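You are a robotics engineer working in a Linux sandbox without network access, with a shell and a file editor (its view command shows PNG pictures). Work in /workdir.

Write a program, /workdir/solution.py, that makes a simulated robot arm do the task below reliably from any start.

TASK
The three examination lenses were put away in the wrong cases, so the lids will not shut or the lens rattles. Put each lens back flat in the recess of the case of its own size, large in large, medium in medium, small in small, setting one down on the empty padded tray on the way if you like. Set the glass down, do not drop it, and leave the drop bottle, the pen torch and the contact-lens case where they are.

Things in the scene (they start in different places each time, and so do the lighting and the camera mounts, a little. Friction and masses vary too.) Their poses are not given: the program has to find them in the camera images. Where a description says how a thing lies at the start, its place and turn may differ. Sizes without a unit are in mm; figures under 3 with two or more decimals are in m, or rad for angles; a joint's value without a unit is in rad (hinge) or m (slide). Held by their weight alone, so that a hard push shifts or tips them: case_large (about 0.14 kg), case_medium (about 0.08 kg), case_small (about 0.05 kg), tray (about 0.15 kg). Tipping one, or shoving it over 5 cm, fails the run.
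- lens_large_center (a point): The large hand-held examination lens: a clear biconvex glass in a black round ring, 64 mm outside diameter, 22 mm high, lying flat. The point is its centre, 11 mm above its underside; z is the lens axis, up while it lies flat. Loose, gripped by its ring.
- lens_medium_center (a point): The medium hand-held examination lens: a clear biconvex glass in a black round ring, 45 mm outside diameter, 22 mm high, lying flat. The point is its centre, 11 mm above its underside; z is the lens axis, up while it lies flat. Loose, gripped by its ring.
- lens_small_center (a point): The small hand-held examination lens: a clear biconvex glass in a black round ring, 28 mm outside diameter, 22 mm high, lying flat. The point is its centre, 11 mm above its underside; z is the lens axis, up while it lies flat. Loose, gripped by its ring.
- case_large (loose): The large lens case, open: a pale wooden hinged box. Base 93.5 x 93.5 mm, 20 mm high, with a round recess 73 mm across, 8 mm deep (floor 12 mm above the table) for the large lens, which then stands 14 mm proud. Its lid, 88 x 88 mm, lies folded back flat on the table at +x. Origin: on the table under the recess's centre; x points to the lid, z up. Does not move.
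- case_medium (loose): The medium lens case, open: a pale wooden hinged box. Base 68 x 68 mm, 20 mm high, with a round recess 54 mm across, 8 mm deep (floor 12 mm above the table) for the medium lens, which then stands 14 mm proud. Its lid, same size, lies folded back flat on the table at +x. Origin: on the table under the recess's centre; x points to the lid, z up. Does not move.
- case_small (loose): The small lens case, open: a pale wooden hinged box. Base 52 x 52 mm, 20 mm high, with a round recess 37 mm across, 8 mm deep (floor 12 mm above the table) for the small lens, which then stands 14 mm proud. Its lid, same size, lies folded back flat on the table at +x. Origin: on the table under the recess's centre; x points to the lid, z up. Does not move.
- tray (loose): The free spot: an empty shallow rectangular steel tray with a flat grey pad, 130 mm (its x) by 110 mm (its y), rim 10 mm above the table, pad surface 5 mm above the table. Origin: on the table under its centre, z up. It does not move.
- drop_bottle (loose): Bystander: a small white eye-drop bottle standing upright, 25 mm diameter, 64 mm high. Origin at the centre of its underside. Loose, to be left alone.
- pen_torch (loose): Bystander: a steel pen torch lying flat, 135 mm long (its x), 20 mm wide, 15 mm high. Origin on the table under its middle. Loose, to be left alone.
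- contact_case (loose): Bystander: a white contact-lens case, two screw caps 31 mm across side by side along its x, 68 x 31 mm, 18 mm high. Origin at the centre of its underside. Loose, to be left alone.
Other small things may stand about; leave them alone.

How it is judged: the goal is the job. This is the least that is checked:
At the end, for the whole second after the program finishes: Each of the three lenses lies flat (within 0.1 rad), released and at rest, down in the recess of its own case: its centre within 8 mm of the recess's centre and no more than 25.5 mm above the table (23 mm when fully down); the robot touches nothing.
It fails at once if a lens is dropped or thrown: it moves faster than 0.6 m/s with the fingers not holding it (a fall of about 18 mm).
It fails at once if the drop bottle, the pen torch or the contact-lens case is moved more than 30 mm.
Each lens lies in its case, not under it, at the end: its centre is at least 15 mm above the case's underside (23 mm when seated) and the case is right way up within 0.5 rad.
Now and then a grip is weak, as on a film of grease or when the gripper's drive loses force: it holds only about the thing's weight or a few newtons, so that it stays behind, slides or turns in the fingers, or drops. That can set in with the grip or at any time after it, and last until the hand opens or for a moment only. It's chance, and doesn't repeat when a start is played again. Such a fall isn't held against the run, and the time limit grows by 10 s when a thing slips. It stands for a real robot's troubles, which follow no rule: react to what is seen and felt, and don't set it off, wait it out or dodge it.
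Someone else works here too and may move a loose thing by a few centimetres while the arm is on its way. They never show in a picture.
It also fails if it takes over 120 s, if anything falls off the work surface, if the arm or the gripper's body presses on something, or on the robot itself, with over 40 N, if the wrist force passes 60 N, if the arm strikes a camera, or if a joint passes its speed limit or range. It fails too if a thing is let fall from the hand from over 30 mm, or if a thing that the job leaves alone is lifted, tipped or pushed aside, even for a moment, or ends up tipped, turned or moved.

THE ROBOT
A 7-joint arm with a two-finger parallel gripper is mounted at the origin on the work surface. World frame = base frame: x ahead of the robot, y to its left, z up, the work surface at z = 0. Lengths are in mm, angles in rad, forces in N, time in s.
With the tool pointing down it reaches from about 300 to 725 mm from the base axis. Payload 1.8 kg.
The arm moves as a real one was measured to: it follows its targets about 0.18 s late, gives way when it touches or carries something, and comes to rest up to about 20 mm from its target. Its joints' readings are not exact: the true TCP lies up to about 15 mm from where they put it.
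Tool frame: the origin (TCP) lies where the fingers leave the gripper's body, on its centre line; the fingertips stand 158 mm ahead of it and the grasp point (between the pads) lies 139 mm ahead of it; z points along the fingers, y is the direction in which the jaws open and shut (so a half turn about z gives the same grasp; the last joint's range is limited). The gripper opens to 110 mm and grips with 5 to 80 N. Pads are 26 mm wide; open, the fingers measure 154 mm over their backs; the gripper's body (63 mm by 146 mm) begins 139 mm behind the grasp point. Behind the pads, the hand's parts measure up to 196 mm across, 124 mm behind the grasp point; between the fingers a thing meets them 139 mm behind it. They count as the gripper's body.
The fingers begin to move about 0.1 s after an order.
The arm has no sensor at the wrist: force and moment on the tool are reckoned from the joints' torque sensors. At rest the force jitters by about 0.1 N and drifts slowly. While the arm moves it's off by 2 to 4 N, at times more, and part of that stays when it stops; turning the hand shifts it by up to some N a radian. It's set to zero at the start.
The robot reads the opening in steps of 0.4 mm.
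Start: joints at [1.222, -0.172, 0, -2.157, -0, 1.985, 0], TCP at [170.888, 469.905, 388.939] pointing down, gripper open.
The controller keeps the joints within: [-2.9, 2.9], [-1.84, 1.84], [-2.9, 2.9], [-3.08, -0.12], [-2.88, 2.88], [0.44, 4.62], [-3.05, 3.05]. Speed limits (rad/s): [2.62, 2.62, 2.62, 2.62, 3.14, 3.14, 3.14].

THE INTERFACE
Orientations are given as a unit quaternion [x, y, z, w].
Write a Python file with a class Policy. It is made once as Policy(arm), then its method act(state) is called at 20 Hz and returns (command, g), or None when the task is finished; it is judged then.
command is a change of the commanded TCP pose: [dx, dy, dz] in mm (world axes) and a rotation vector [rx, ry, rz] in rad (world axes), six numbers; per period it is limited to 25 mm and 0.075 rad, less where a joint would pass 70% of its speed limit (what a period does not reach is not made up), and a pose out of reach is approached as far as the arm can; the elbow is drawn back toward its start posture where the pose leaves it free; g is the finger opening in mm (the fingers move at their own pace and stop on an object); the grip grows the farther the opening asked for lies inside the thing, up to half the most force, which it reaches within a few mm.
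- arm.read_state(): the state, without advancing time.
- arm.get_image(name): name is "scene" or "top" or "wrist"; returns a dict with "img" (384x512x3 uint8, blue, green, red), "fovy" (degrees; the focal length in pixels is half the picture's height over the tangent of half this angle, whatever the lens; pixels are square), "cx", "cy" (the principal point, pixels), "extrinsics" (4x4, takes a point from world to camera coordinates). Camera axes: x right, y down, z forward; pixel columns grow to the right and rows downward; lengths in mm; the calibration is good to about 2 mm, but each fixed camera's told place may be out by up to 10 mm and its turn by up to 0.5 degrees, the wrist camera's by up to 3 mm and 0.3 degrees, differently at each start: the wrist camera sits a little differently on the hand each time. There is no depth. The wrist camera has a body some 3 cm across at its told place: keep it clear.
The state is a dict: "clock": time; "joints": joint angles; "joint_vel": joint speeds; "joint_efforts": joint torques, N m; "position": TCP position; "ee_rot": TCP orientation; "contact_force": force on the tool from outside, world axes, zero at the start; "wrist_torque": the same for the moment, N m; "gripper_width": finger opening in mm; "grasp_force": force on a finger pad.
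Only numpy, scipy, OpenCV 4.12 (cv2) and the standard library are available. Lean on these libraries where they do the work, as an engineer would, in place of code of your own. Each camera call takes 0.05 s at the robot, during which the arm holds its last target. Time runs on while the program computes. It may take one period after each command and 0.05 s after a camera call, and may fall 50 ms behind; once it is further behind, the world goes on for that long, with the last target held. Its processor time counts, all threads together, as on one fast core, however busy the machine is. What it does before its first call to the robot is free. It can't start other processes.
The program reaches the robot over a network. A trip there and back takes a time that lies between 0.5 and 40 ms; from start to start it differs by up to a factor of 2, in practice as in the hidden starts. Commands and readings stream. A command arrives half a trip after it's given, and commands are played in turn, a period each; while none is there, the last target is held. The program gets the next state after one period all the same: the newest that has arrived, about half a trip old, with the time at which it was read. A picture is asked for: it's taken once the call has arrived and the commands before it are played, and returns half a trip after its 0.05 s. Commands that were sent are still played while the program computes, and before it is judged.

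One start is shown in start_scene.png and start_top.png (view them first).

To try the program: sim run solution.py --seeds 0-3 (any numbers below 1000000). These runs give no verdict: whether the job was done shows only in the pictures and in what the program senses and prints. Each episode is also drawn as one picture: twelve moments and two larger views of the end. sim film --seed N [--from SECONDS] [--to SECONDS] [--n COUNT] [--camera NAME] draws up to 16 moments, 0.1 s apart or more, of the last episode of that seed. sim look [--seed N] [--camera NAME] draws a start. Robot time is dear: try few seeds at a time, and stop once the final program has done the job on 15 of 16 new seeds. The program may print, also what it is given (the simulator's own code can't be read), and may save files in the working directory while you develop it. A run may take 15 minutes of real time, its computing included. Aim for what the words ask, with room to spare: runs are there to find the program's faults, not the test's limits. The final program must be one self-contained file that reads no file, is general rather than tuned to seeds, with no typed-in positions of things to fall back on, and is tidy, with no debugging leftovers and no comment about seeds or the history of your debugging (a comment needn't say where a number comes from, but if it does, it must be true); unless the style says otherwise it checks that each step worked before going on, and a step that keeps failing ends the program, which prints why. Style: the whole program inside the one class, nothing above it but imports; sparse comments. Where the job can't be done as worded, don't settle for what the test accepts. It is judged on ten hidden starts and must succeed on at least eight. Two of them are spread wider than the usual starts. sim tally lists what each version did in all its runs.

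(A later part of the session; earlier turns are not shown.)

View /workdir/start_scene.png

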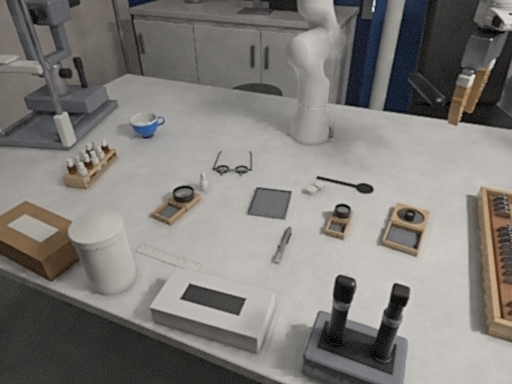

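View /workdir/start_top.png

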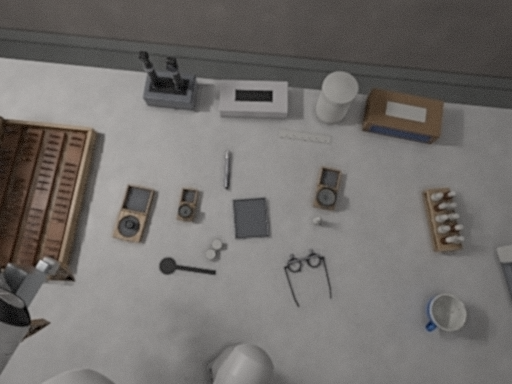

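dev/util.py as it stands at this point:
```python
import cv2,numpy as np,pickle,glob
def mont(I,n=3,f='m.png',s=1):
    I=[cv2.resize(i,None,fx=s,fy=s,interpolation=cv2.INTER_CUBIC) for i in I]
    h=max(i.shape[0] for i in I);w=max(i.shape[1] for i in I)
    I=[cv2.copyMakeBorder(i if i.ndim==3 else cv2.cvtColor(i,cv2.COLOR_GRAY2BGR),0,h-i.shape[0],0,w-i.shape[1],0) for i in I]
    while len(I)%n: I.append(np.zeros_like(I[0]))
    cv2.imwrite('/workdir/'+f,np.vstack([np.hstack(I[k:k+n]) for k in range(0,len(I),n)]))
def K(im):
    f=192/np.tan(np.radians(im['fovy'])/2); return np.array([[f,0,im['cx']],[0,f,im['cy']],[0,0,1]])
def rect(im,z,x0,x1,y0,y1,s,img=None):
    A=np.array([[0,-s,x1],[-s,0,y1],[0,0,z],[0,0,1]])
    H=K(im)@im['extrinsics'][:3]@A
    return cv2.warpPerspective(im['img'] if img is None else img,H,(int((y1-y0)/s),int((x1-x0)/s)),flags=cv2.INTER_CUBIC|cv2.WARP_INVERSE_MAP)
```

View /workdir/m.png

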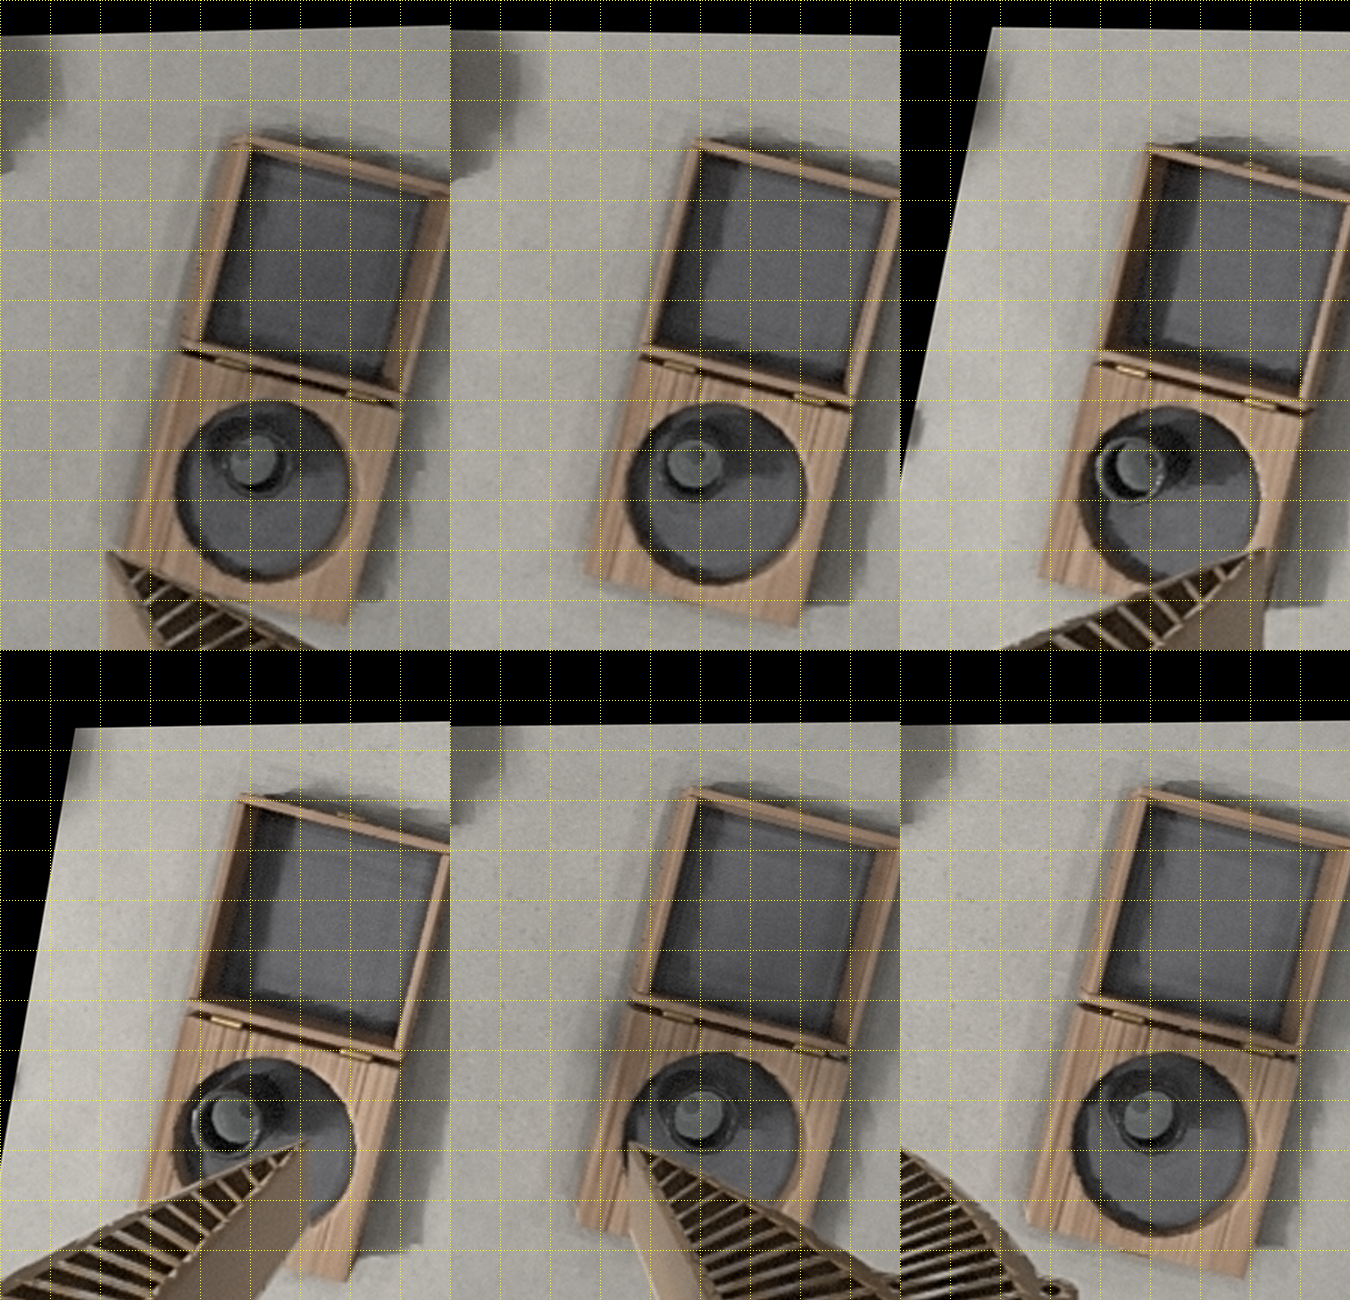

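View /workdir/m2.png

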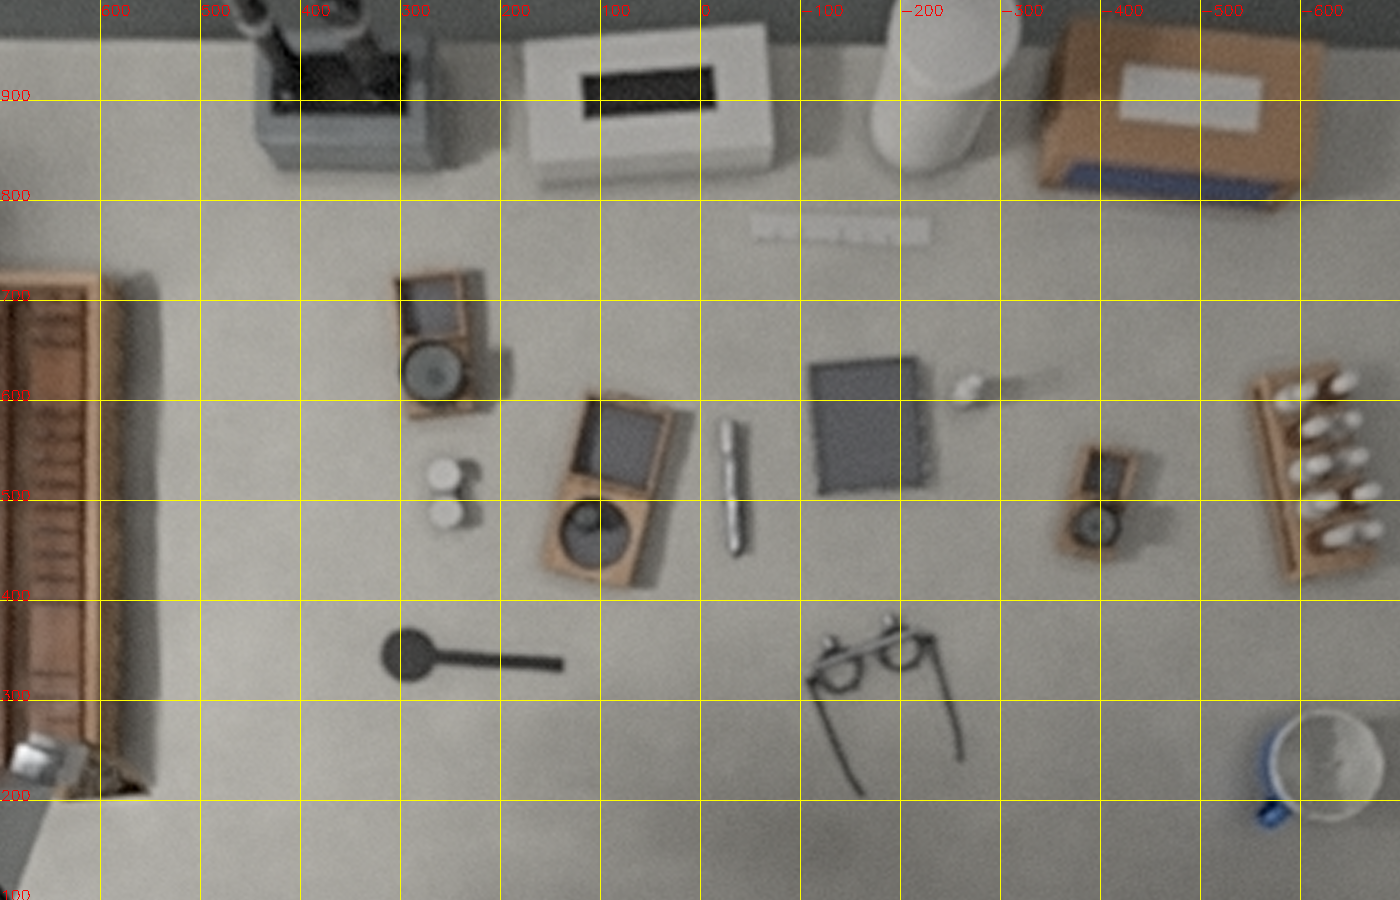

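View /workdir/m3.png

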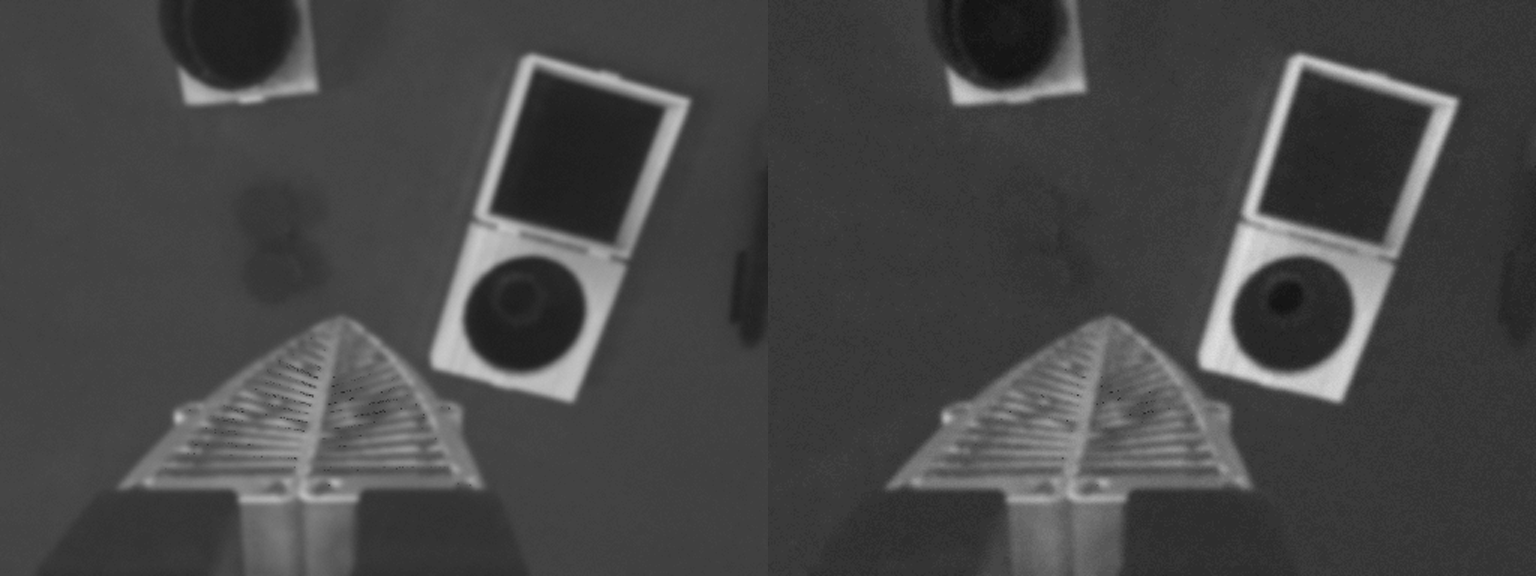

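```bash
cd /workdir; python3 -c "
import sys;sys.path.insert(0,'dev')
from util import *
from scipy.spatial.transform import Rotation as R
log,imgs=pickle.load(open(glob.glob('data/probe0*')[0],'rb'))
W=[i for i in imgs if i['name']=='wrist']
def toolcam(im):
    st=im['st'];T=np.eye(4);T[:3,:3]=R.from_quat(st['ee_rot']).as_matrix();T[:3,3]=st['position']
    return im['extrinsics']@T
L=[]
for k in (0,4,9):
  im=W[k];P=K(im)@toolcam(im)[:3];w=im['st']['gripper_width']
  big=cv2.resize(im['img'],None,fx=6,fy=6,interpolation=cv2.INTER_CUBIC)
  for sg in (-1,1):
    for x in (-13,0,13):
      for z in (158,139,120,100):
        p=P@[x,sg*w/2,z,1];p=(p[:2]/p[2]+.5)*6-.5;cv2.circle(big,tuple(p.round().astype(int)),2,(0,0,255),-1)
    p=P@[0,sg*w/2,158,1];p=(p[:2]/p[2]*6).astype(int);L.append(big[p[1]-150:p[1]+350,p[0]-250:p[0]+250])
mont(L[0::2]+L[1::2],3)
"
```

View /workdir/m.png

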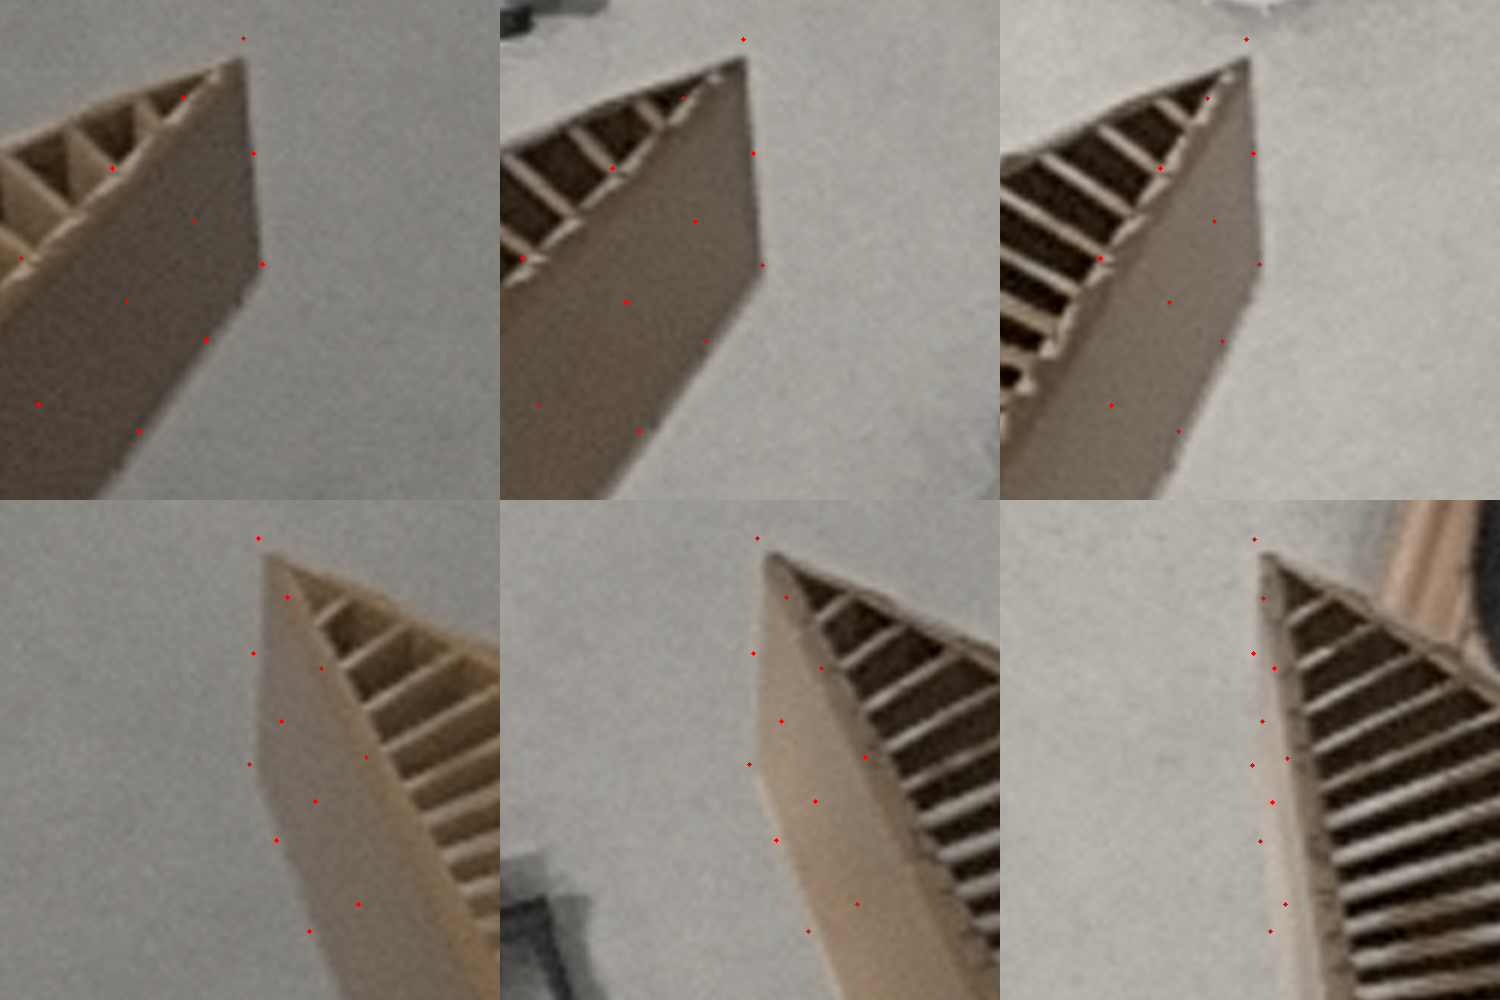

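```bash
cd /workdir; cat > dev/probe1.py <<'E'
import numpy as np, cv2, pickle, time
from scipy.spatial.transform import Rotation as R
BASE=[88,68,52];REC=[73,54,37];D=[64,45,28]
def K(im):
    f=192/np.tan(np.radians(im['fovy'])/2); return np.array([[f,0,im['cx']],[0,f,im['cy']],[0,0,1]])
def coarse(im):
    s=2.5;x0,y0=250,-550
    H=K(im)@im['extrinsics'][:3]@np.array([[s,0,x0],[0,s,y0],[0,0,20],[0,0,1]])
    i=im['img'].astype('f4');w=i[...,2]-i[...,0]
    w=cv2.warpPerspective(w,H,(240,440),flags=1|cv2.WARP_INVERSE_MAP)
    out=[]
    for b,r in zip(BASE,REC):
        best=(-1,)
        n=int((b*1.15+14)/s); g=np.arange(-n,n+1)*s; X,Y=np.meshgrid(g,g)
        for a in np.arange(-1,1,.1):
            u=X*np.cos(a)+Y*np.sin(a)+b/2+1;v=-X*np.sin(a)+Y*np.cos(a)
            t=((abs(v)<b/2)&(u>-b/2)&(u<1.5*b+2)&(np.hypot(u,v)>r/2)&~((abs(u-b-2)<b/2-5)&(abs(v)<b/2-5))).astype('f4')
            t=cv2.GaussianBlur(t,(0,0),1.2)
            m=cv2.matchTemplate(w,t,cv2.TM_CCOEFF_NORMED);_,v,_,l=cv2.minMaxLoc(m)
            if v>best[0]: best=(v,x0+(l[0]+n)*s-(b/2+1)*np.cos(a),y0+(l[1]+n)*s-(b/2+1)*np.sin(a),a)
        out.append(best)
    return out
def rot(y): return R.from_euler('z',y)*R.from_euler('x',np.pi)
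class Policy:
    def __init__(s, arm):
        s.arm=arm; s.g=s.run(); s.log=[]; s.imgs=[]; s.w=110; s.k=0.1;s.tag=''
    def act(s, st):
        s.st=st
        try: return next(s.g)
        except StopIteration:
            pickle.dump((s.log,s.imgs),open('data/probe1_%d.pkl'%time.time(),'wb')); return None
    def snap(s,n):
        im=s.arm.get_image(n); im['st']=s.arm.read_state(); im['name']=n; im['tag']=s.tag; s.imgs.append(im); return im
    def tip(s):
        r=R.from_quat(s.st['ee_rot']); return s.st['position']+r.apply([0,0,158]),r
    def step(s,k):
        p,r=s.tip()
        s.hist=s.hist[1:]+[(s.p,s.r)]
        e=s.hist[0][0]-p; er=(s.hist[0][1]*r.inv()).as_rotvec()
        s.tr=s.tr+k*e; s.trr=s.trr+k*er*.7
        cr=R.from_rotvec(s.trr)*s.r; cp=s.p+s.tr-cr.apply([0,0,158])
        cmd=np.r_[cp-s.cp,(cr*s.cr.inv()).as_rotvec()]; s.cp,s.cr=cp,cr
        s.log.append(dict(t=s.st['clock'],goal=s.p,tip=p,e=e,er=er,tr=s.tr,f=s.st['contact_force'],tag=s.tag,w=s.st['gripper_width']))
        return cmd,s.w
    def go(s,p,r,v=300,k=0):
        p=np.array(p,float); p0,r0=s.p,s.r; d=p-p0; rv=(r*r0.inv()).as_rotvec()
        n=int(max(np.linalg.norm(d)/v*1.5,np.linalg.norm(rv)/0.9*1.5,0.4)*20)
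        u=np.linspace(0,1,n+1)[1:]; u=3*u*u-2*u**3
        for a in u:
            s.p=p0+d*a; s.r=R.from_rotvec(rv*a)*r0
            yield s.step(k)
    def wait(s,t,k=0):
        for i in range(int(t*20)): yield s.step(k)
    def run(s):
        s.p,s.r=s.tip(); s.cp,s.cr=s.st['position'],s.r; s.tr=np.zeros(3);s.trr=np.zeros(3);s.hist=[(s.p,s.r)]*5
        c=coarse(s.snap('top')); s.snap('wrist'); s.snap('scene'); print(np.round(c,2))
        for j,k in zip((2,1,0),(.08,.14,.2)):
            _,x,y,a=c[j]; s.w=110; s.tag=f'go{j}'
            yield from s.go([x,y,110],rot(a)); yield from s.wait(.2); s.tag=f'settle{j}'; yield from s.wait(1.5,k); s.snap('wrist')
            s.tag=f'down{j}'
            yield from s.go([x,y,62],rot(a),80,k); yield from s.wait(1.2,k); s.snap('wrist')
            s.tag=f'nudge{j}'; s.w=84
            yield from s.go([x+3,y-3,62],rot(a),80,k); yield from s.wait(1.5,k); s.snap('wrist')
            if j==0:
                s.tag='touch'; s.w=66; yield from s.wait(.5); f0=s.st['contact_force'][2]
                for i in range(100):
                    s.p=s.p+[0,0,-1.0]; yield s.step(np.array([k,k,0]))
                    if s.st['contact_force'][2]-f0>8: break
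                yield from s.wait(.5); s.snap('wrist')
                s.tag='up'
            yield from s.go([x,y,110],rot(a),150)
E
sim run dev/probe1.py --seeds 1-2
```

```text
seed 1: ran (30.08 s, 0.07 s of it while the program computed)
  peaks (forces smoothed over 0.04 s; joint_speed as a share of its limit): {'wrist_N': 10.21, 'joint_speed': 0.2}
  printed:
    [[ 8.8000e-01  5.0590e+02  3.0606e+02  2.0000e-01]
     [ 7.1000e-01  5.6517e+02 -4.1510e+01 -1.0000e-01]
     [ 6.8000e-01  6.2104e+02  2.0536e+02 -2.0000e-01]]
seed 2: ran (32.18 s, 0.07 s of it while the program computed)
  peaks (forces smoothed over 0.04 s; joint_speed as a share of its limit): {'wrist_N': 9.0, 'joint_speed': 0.29}
  printed:
    [[ 9.1000e-01  4.7090e+02  4.1440e+01 -2.0000e-01]
     [ 7.2000e-01  5.4820e+02 -1.1305e+02 -2.0000e-01]
     [ 6.8000e-01  6.0104e+02 -3.4714e+02 -2.0000e-01]]
seed 1 drawn, picture: /workdir/pics/film_3_1.png
seed 2 drawn, picture: /workdir/pics/film_3_2.png
2 run
```

```bash
cd /workdir; cat >> dev/util.py <<'E'
def plot(t,Ys,lims,f='m2.png',tags=None,W=1600,h=260):
    out=[];t=np.array(t);X=((t-t[0])/(t[-1]-t[0])*(W-1)).astype(int)
    for Y,lim in zip(Ys,lims):
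        im=np.full((h,W,3),255,'u1');Y=np.array(Y).reshape(len(t),-1)
        for g in np.linspace(-lim,lim,11):
            y=int(h/2-g/lim*h/2);cv2.line(im,(0,y),(W,y),(220,)*3 if abs(g)>1e-9 else (120,)*3);cv2.putText(im,'%.3g'%g,(0,y),0,.35,(0,0,0))
        for s in range(int(t[0])+1,int(t[-1])+1):
            x=int((s-t[0])/(t[-1]-t[0])*(W-1));cv2.line(im,(x,0),(x,h),(230,)*3);cv2.putText(im,str(s),(x,h-3),0,.3,(0,0,0))
        for k,c in zip(range(Y.shape[1]),[(0,0,255),(0,160,0),(255,0,0),(0,0,0)]):
            cv2.polylines(im,[np.c_[X,np.clip(h/2-Y[:,k]/lim*h/2,-5,h+5)].astype('i4')],False,c,1,cv2.LINE_AA)
        if tags:
            for i in range(len(t)):
                if i==0 or tags[i]!=tags[i-1]: cv2.line(im,(X[i],0),(X[i],h),(0,200,255));cv2.putText(im,tags[i],(X[i],12),0,.4,(0,0,0))
        cv2.line(im,(0,0),(W,0),(0,0,0),2);out.append(im)
    cv2.imwrite('/workdir/'+f,np.vstack(out))
E
python3 -c "
import sys;sys.path.insert(0,'dev')
from util import *
L=[]
for n,f in enumerate(sorted(glob.glob('data/probe1*'))):
  log,imgs=pickle.load(open(f,'rb'))
  L+=[i['img'] for i in imgs if i['name']=='wrist' and i['tag'][:4] in ('down','nudg','touc')][1 if n else 0:]
  g=lambda k:[l[k] for l in log]
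  plot(g('t'),[g('e'),g('er'),g('tr'),g('f')],[10,.03,20,15],f'p{n}.png',g('tag'))
  for l in log:
    if l['tag']=='touch' and n==0: print(l['goal'].round(1),l['tip'].round(1),l['f'].round(1))
mont(L[:12],3)
"
```

View /workdir/m.png

View /workdir/p0.png

View /workdir/p1.png

```text
[508.9 303.1  62. ] [509.9 303.4  59.2] [-4.6  0.6 -0.4]
[508.9 303.1  62. ] [509.7 303.7  59.3] [-4.1  0.7 -0.4]
[508.9 303.1  62. ] [509.7 303.8  59.4] [-4.   0.8 -0.4]
[508.9 303.1  62. ] [509.7 303.9  59.5] [-4.2  1.  -0.2]
[508.9 303.1  62. ] [509.7 303.9  59.6] [-4.2  0.9 -0.2]
[508.9 303.1  62. ] [509.7 303.9  59.6] [-4.4  0.9 -0.1]
[508.9 303.1  62. ] [509.7 303.9  59.7] [-4.2  0.6 -0.1]
[508.9 303.1  62. ] [509.7 303.9  59.7] [-4.2  0.7 -0.1]
[508.9 303.1  62. ] [509.7 303.9  59.7] [-4.1  0.8 -0.2]
[508.9 303.1  62. ] [509.8 303.8  59.7] [-4.1  0.7 -0.2]
[508.9 303.1  61. ] [509.8 303.8  59.7] [-4.1  0.7 -0.2]
[508.9 303.1  60. ] [509.8 303.8  59.7] [-4.   0.8 -0.2]
[508.9 303.1  59. ] [509.8 303.8  59.7] [-4.   0.8 -0.1]
[508.9 303.1  58. ] [509.8 303.8  59.7] [-4.   0.8 -0. ]
[508.9 303.1  57. ] [509.8 303.8  59.7] [-4.   0.9 -0.1]
[508.9 303.1  56. ] [509.8 303.8  59.7] [-4.   0.9 -0.1]
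[508.9 303.1  55. ] [509.8 303.7  59.7] [-4.   0.9 -0.2]
[508.9 303.1  54. ] [509.8 303.7  59.7] [-4.1  0.8 -0.2]
[508.9 303.1  53. ] [509.8 303.7  59.7] [-4.   0.9 -0.1]
[508.9 303.1  52. ] [509.9 303.6  59.7] [-4.   0.9 -0.2]
[508.9 303.1  51. ] [509.8 303.6  59.6] [-3.9  0.8 -0.3]
[508.9 303.1  50. ] [509.7 303.5  59.5] [-3.8  1.1  0.1]
[508.9 303.1  49. ] [509.3 303.2  59.1] [-3.8  0.8 -0.3]
[508.9 303.1  48. ] [508.7 302.9  58.6] [-2.5  2.  -0. ]
[508.9 303.1  47. ] [508.  302.4  58. ] [-2.5  0.9  0.2]
[508.9 303.1  46. ] [507.2 302.   57.3] [-3.3  1.3  0.4]
[508.9 303.1  45. ] [506.4 301.5  56.5] [-3.5  1.5 -0.1]
[508.9 303.1  44. ] [505.6 301.   55.8] [-4.6  1.9 -0.2]
[508.9 303.1  43. ] [504.9 300.7  55.1] [-3.2  1.6 -0. ]
[508.9 303.1  42. ] [504.4 300.4  54.4] [-3.   0.3  0.4]
[508.9 303.1  41. ] [504.  300.2  53.7] [-3.  -0.4 -0.2]
[508.9 303.1  40. ] [503.7 300.   52.9] [-3.5 -0.6 -0.6]
[508.9 303.1  39. ] [503.8 300.1  52.1] [-5.1 -0.2 -0.4]
[508.9 303.1  38. ] [504.1 300.4  51.2] [-4.5  0.8 -0.6]
[508.9 303.1  37. ] [504.8 300.8  50.3] [-4.   0.5 -0.7]
[508.9 303.1  36. ] [505.5 301.2  49.3] [-3.8 -0.6 -0.3]
[508.9 303.1  35. ] [506.3 301.7  48.2] [-3.6  0.3 -0.4]
[508.9 303.1  34. ] [507.1 302.2  47. ] [-4.4 -0.1 -0.8]
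[508.9 303.1  33. ] [507.8 302.6  45.9] [-4.8 -0.7 -0.1]
[508.9 303.1  32. ] [508.5 303.   44.7] [-4.6 -0.3 -1.3]
[508.9 303.1  31. ] [509.1 303.3  43.5] [-4.2 -1.2 -0.7]
[508.9 303.1  30. ] [509.6 303.5  42.4] [-4.3 -0.2 -0.3]
[508.9 303.1  29. ] [509.9 303.8  41.4] [-4.4 -0.8  0.8]
[508.9 303.1  28. ] [510.2 303.9  40.3] [-4.5 -0.1  0.8]
[508.9 303.1  27. ] [510.5 304.1  39.4] [-5.  -1.   0.3]
[508.9 303.1  26. ] [510.6 304.2  38.4] [-4.4 -1.1  1. ]
[508.9 303.1  25. ] [510.7 304.2  37.6] [-5.  -1.   3.4]
[508.9 303.1  24. ] [510.8 304.2  37.4] [-5.2 -1.   4.2]
[508.9 303.1  23. ] [510.8 304.2  37.4] [-5.3 -1.1  3.9]
[508.9 303.1  22. ] [510.8 304.2  37.4] [-5.3 -1.   4.1]
[508.9 303.1  21. ] [510.8 304.2  37.3] [-5.4 -1.1  4.6]
[508.9 303.1  20. ] [510.8 304.2  37.2] [-5.2 -1.4  5.2]
[508.9 303.1  19. ] [510.8 304.2  37. ] [-5.4 -1.9  5.8]
[508.9 303.1  18. ] [510.8 304.2  36.8] [-5.6 -1.9  6.8]
[508.9 303.1  17. ] [510.8 304.2  36.7] [-5.8 -1.9  7.3]
[508.9 303.1  17. ] [510.8 304.2  36.6] [-6.  -1.9  7.8]
[508.9 303.1  17. ] [510.8 304.2  36.4] [-6.1 -1.8  8.9]
[508.9 303.1  17. ] [510.8 304.2  36.3] [-6.2 -1.6  9.1]
[508.9 303.1  17. ] [510.8 304.2  36.3] [-6.4 -1.7  9.5]
[508.9 303.1  17. ] [510.8 304.2  36.3] [-6.5 -1.8  9.6]
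[508.9 303.1  17. ] [510.8 304.2  36.3] [-6.5 -1.8  9.6]
[508.9 303.1  17. ] [510.8 304.2  36.3] [-6.5 -1.8  9.7]
[508.9 303.1  17. ] [510.8 304.2  36.3] [-6.5 -1.7  9.6]
[508.9 303.1  17. ] [510.8 304.2  36.3] [-6.4 -1.8  9.7]
[508.9 303.1  17. ] [510.8 304.2  36.3] [-6.5 -1.7  9.7]
```

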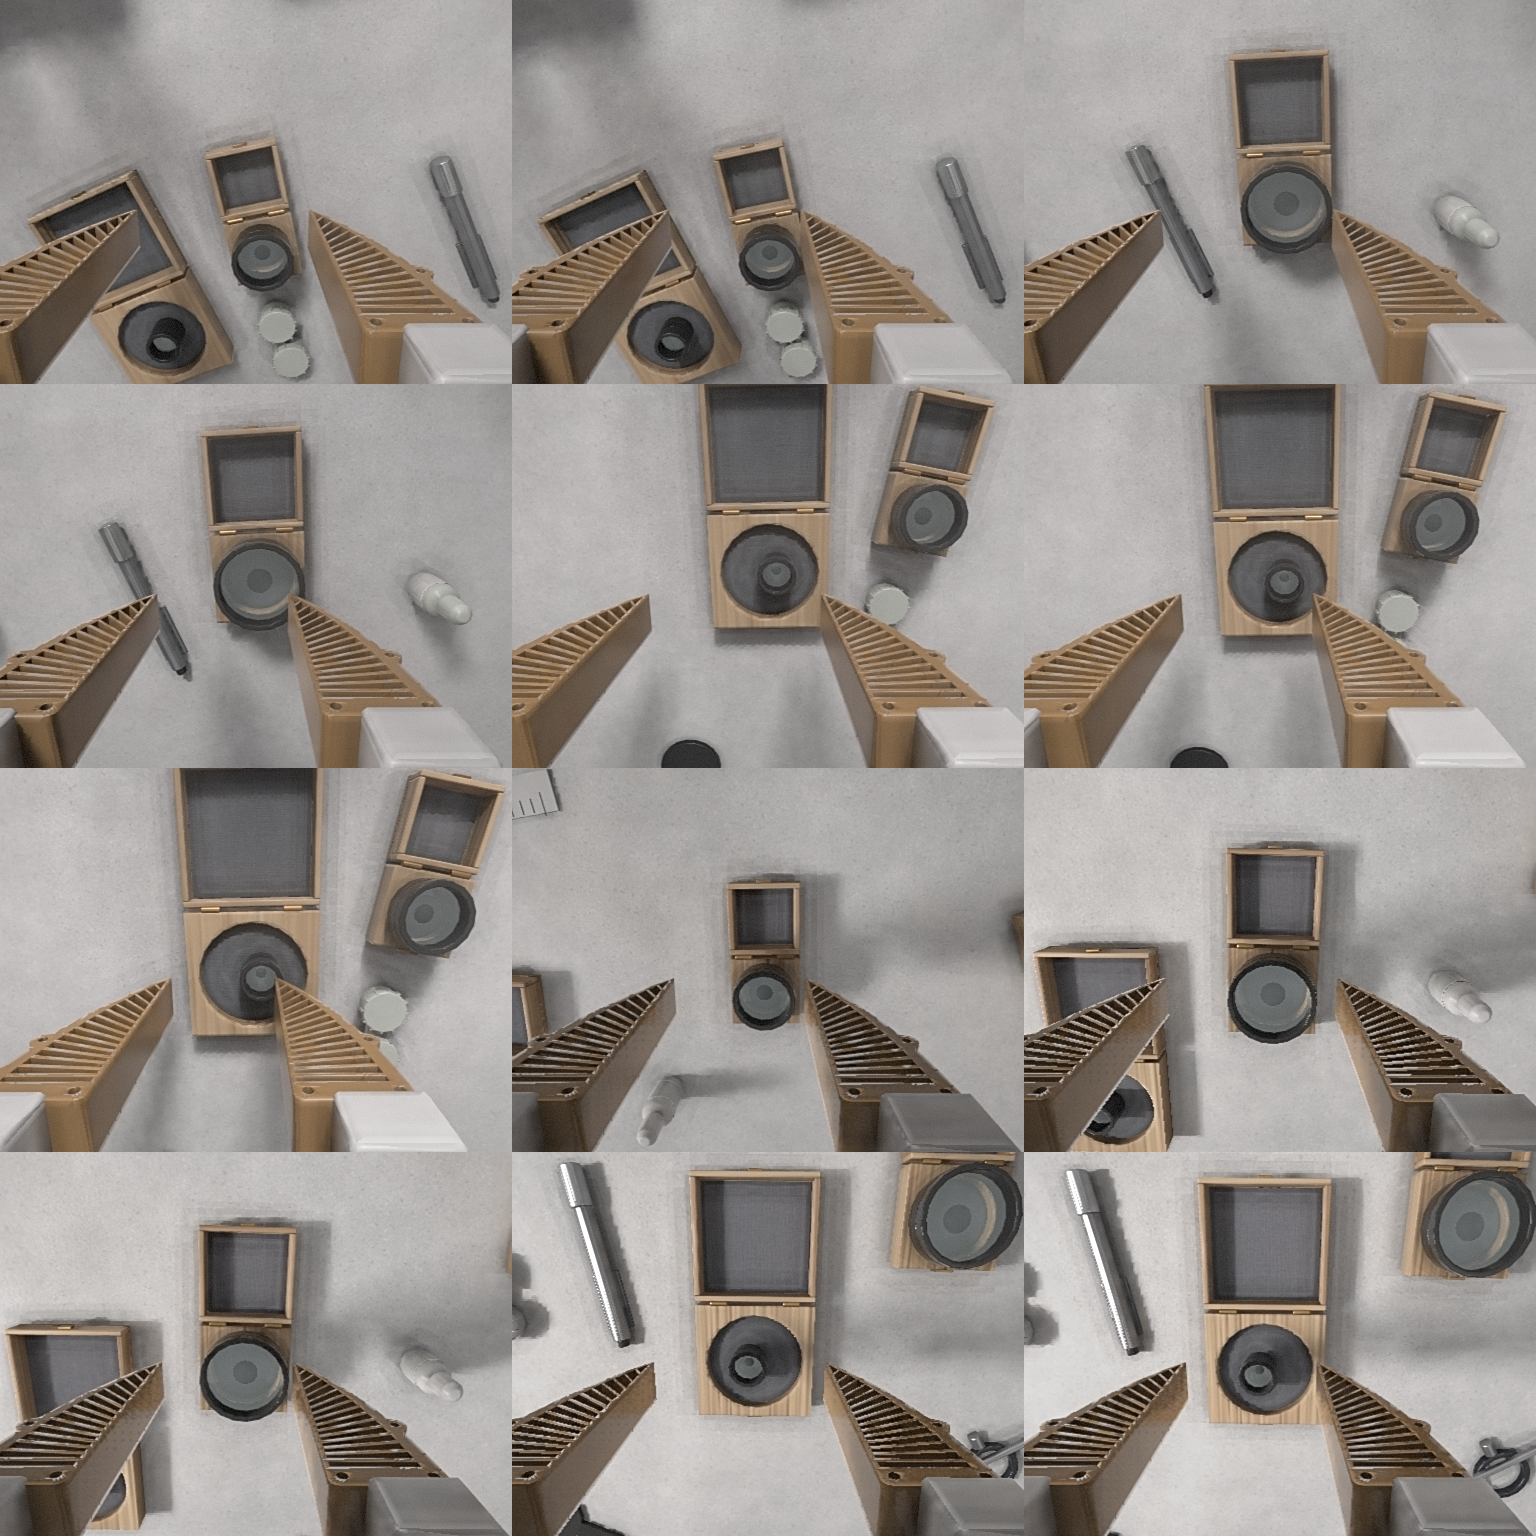

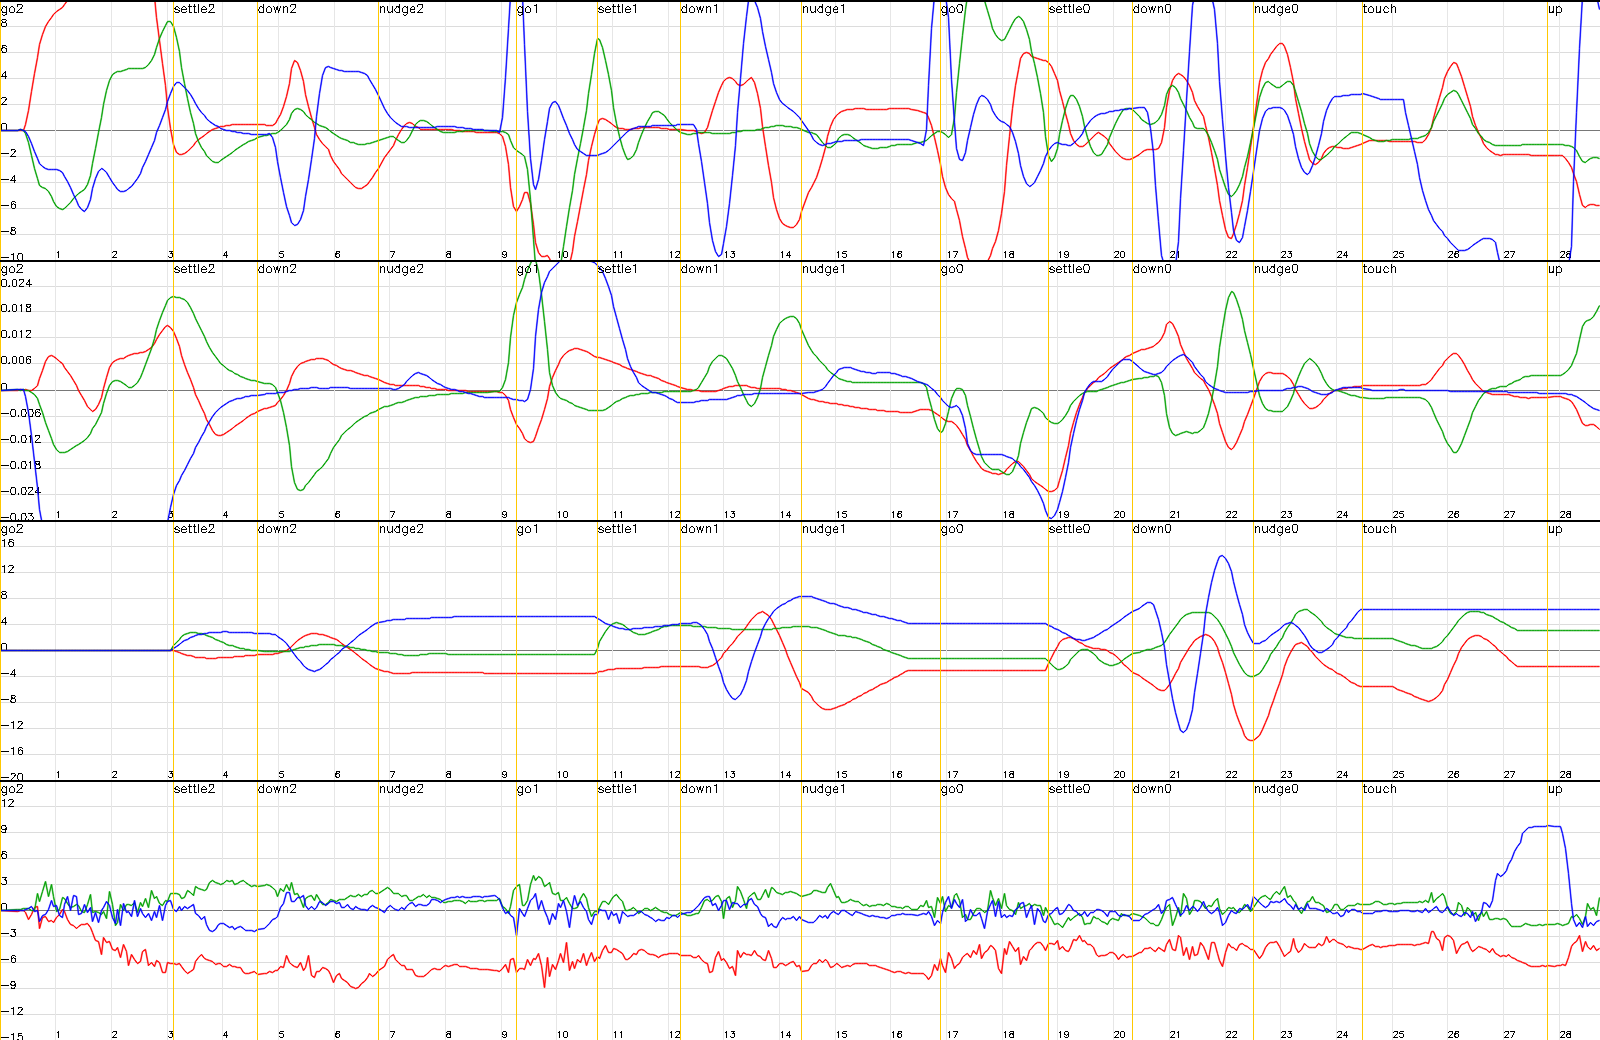

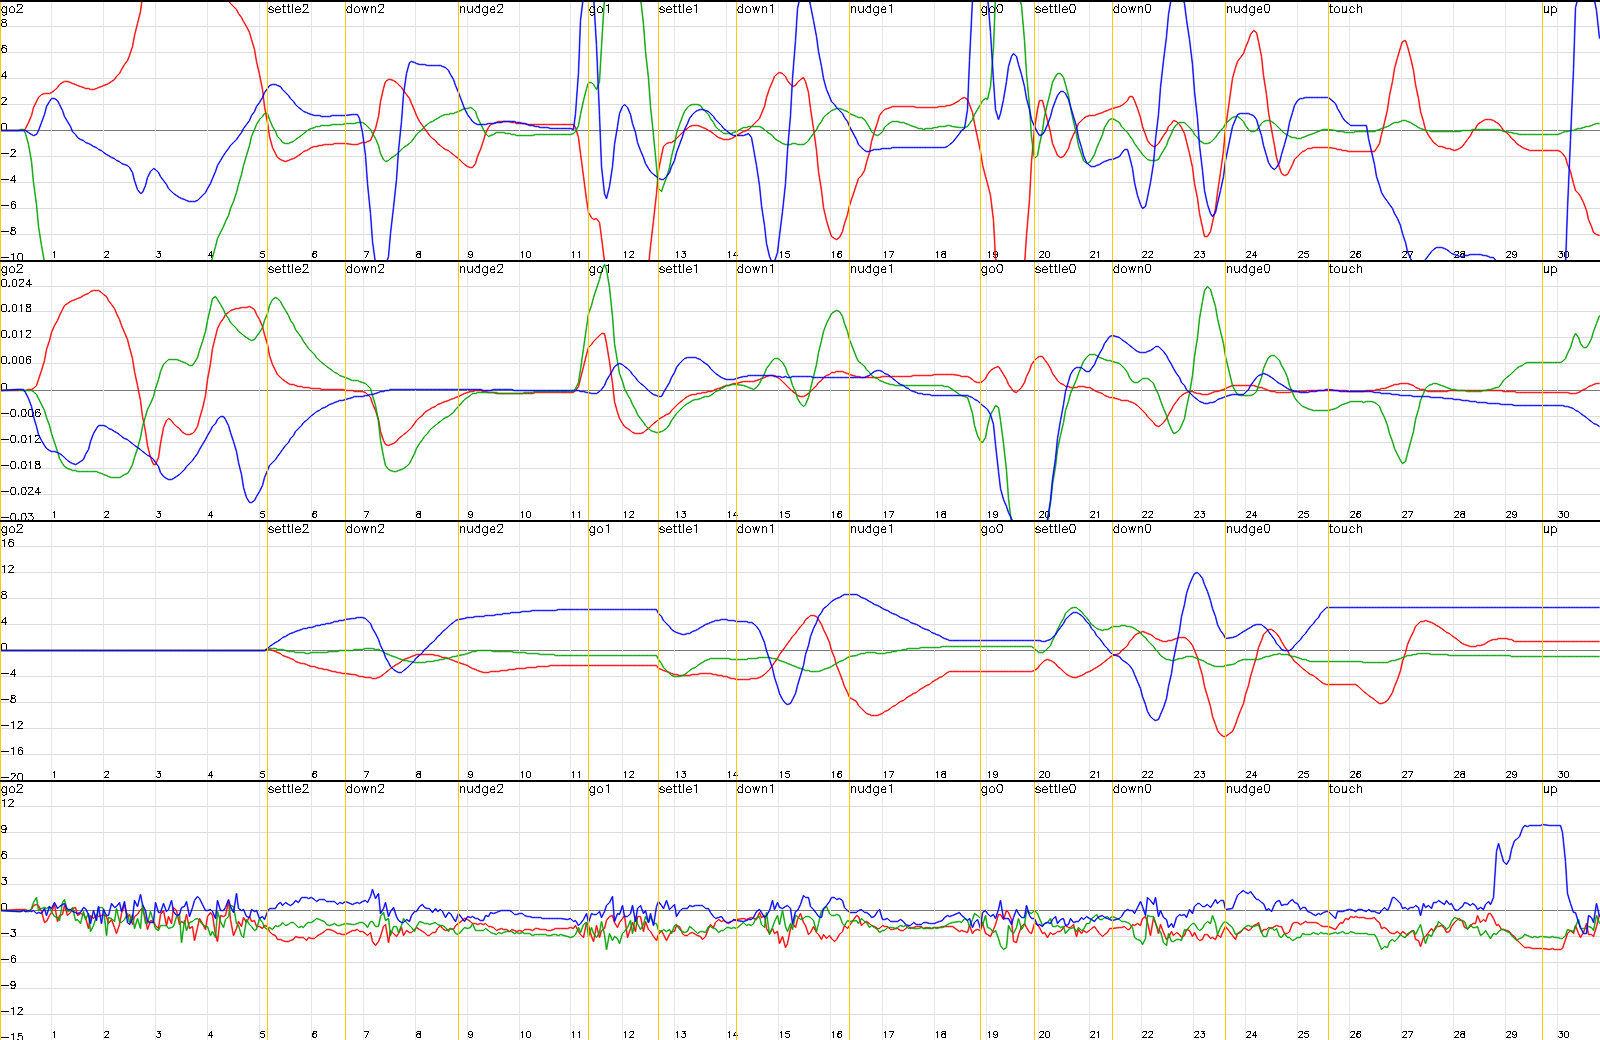

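```bash
cd /workdir; cat > dev/kin.py <<'E'
import numpy as np
DH=[(0,333,0),(0,0,-1),(0,316,1),(82.5,0,1),(-82.5,384,-1),(0,0,1),(88,0,1)]
def frames(q):
    T=np.eye(4);out=[]
    for (a,d,al),t in zip(DH,q):
        ca,sa=(1,0) if al==0 else (0,al);c,s=np.cos(t),np.sin(t)
        T=T@np.array([[c,-s,0,a],[s*ca,c*ca,-sa,-sa*d],[s*sa,c*sa,ca,ca*d],[0,0,0,1]]);out.append(T)
    return out
def jac(q,p):
    F=frames(q);return np.array([np.r_[np.cross(T[:3,2],p-T[:3,3]),T[:3,2]] for T in F]).T
E
python3 -c "
import sys;sys.path.insert(0,'dev')
from util import *;from kin import *
from scipy.spatial.transform import Rotation as R
np.set_printoptions(suppress=True,precision=4,linewidth=160)
log,imgs=pickle.load(open(glob.glob('data/probe0*')[0],'rb'))
for st,p in log[::80]:
  T=frames(st['joints'])[-1];print((np.linalg.inv(T)@np.r_[st['position'],1]), (R.from_matrix(T[:3,:3]).inv()*R.from_quat(st['ee_rot'])).as_rotvec())
r=R.from_euler('x',np.pi)
log=[l for l in log if l[0]['clock']>3]
t=np.array([l[0]['clock'] for l in log]);V=np.array([l[0]['joint_vel'] for l in log])
E=np.array([np.r_[p-st['position'],(r*R.from_quat(st['ee_rot']).inv()).as_rotvec()] for st,p in log])
J=[jac(st['joints'],st['position']) for st,p in log]
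dq=np.array([np.linalg.pinv(j)@e for j,e in zip(J,E)])
plot(t,[np.c_[dq[:,k],V[:,k]*.2] for k in range(7)],[.06]*7,h=160)
W=np.r_[1,1,1,300,300,300]
for vs in (.003,.01,.03):
  A=np.vstack([np.c_[j*np.tanh(v/vs),j*v,j@a,j[:,[1,3,5]]]*W[:,None] for j,v,a in zip(J,V,np.gradient(V,axis=0)/.05)]);b=(E*W).ravel()
  m=np.repeat(abs(V).max(1)>.03,6)
  x=np.linalg.lstsq(A[m],b[m],rcond=None)[0];print(vs,x,np.std((A@x-b)[m]))
"
```

View /workdir/m2.png

```text
[ -0.   -0.  190.5   1. ] [ 0. -0. -0.]
[  0.   -0.  190.5   1. ] [ 0. -0. -0.]
[  0.   -0.  190.5   1. ] [ 0.  0. -0.]
[  0.   -0.  190.5   1. ] [ 0.  0. -0.]
[ -0.   -0.  190.5   1. ] [ 0. -0.  0.]
0.003 [ 0.0056  0.0098  0.0041  0.0062  0.0042  0.0002  0.0103  0.1469  0.1661  0.1748  0.197   0.2079  0.2354  0.1912  0.0215 -0.0092 -0.0063  0.0061] 3.178117114167569
0.01 [ 0.0082  0.0194  0.0067  0.0146  0.0093  0.0025  0.0165  0.1344  0.1171  0.1629  0.1589  0.1186  0.2242  0.1745  0.0215 -0.0088 -0.0059  0.0058] 3.0049559434930377
0.03 [ 0.0093  0.0319  0.0081  0.0246  0.0214  0.0075  0.0197  0.1304  0.0562  0.1548  0.116  -0.0669  0.2066  0.1666  0.0212 -0.0089 -0.0059  0.0057] 2.899318308680633
```

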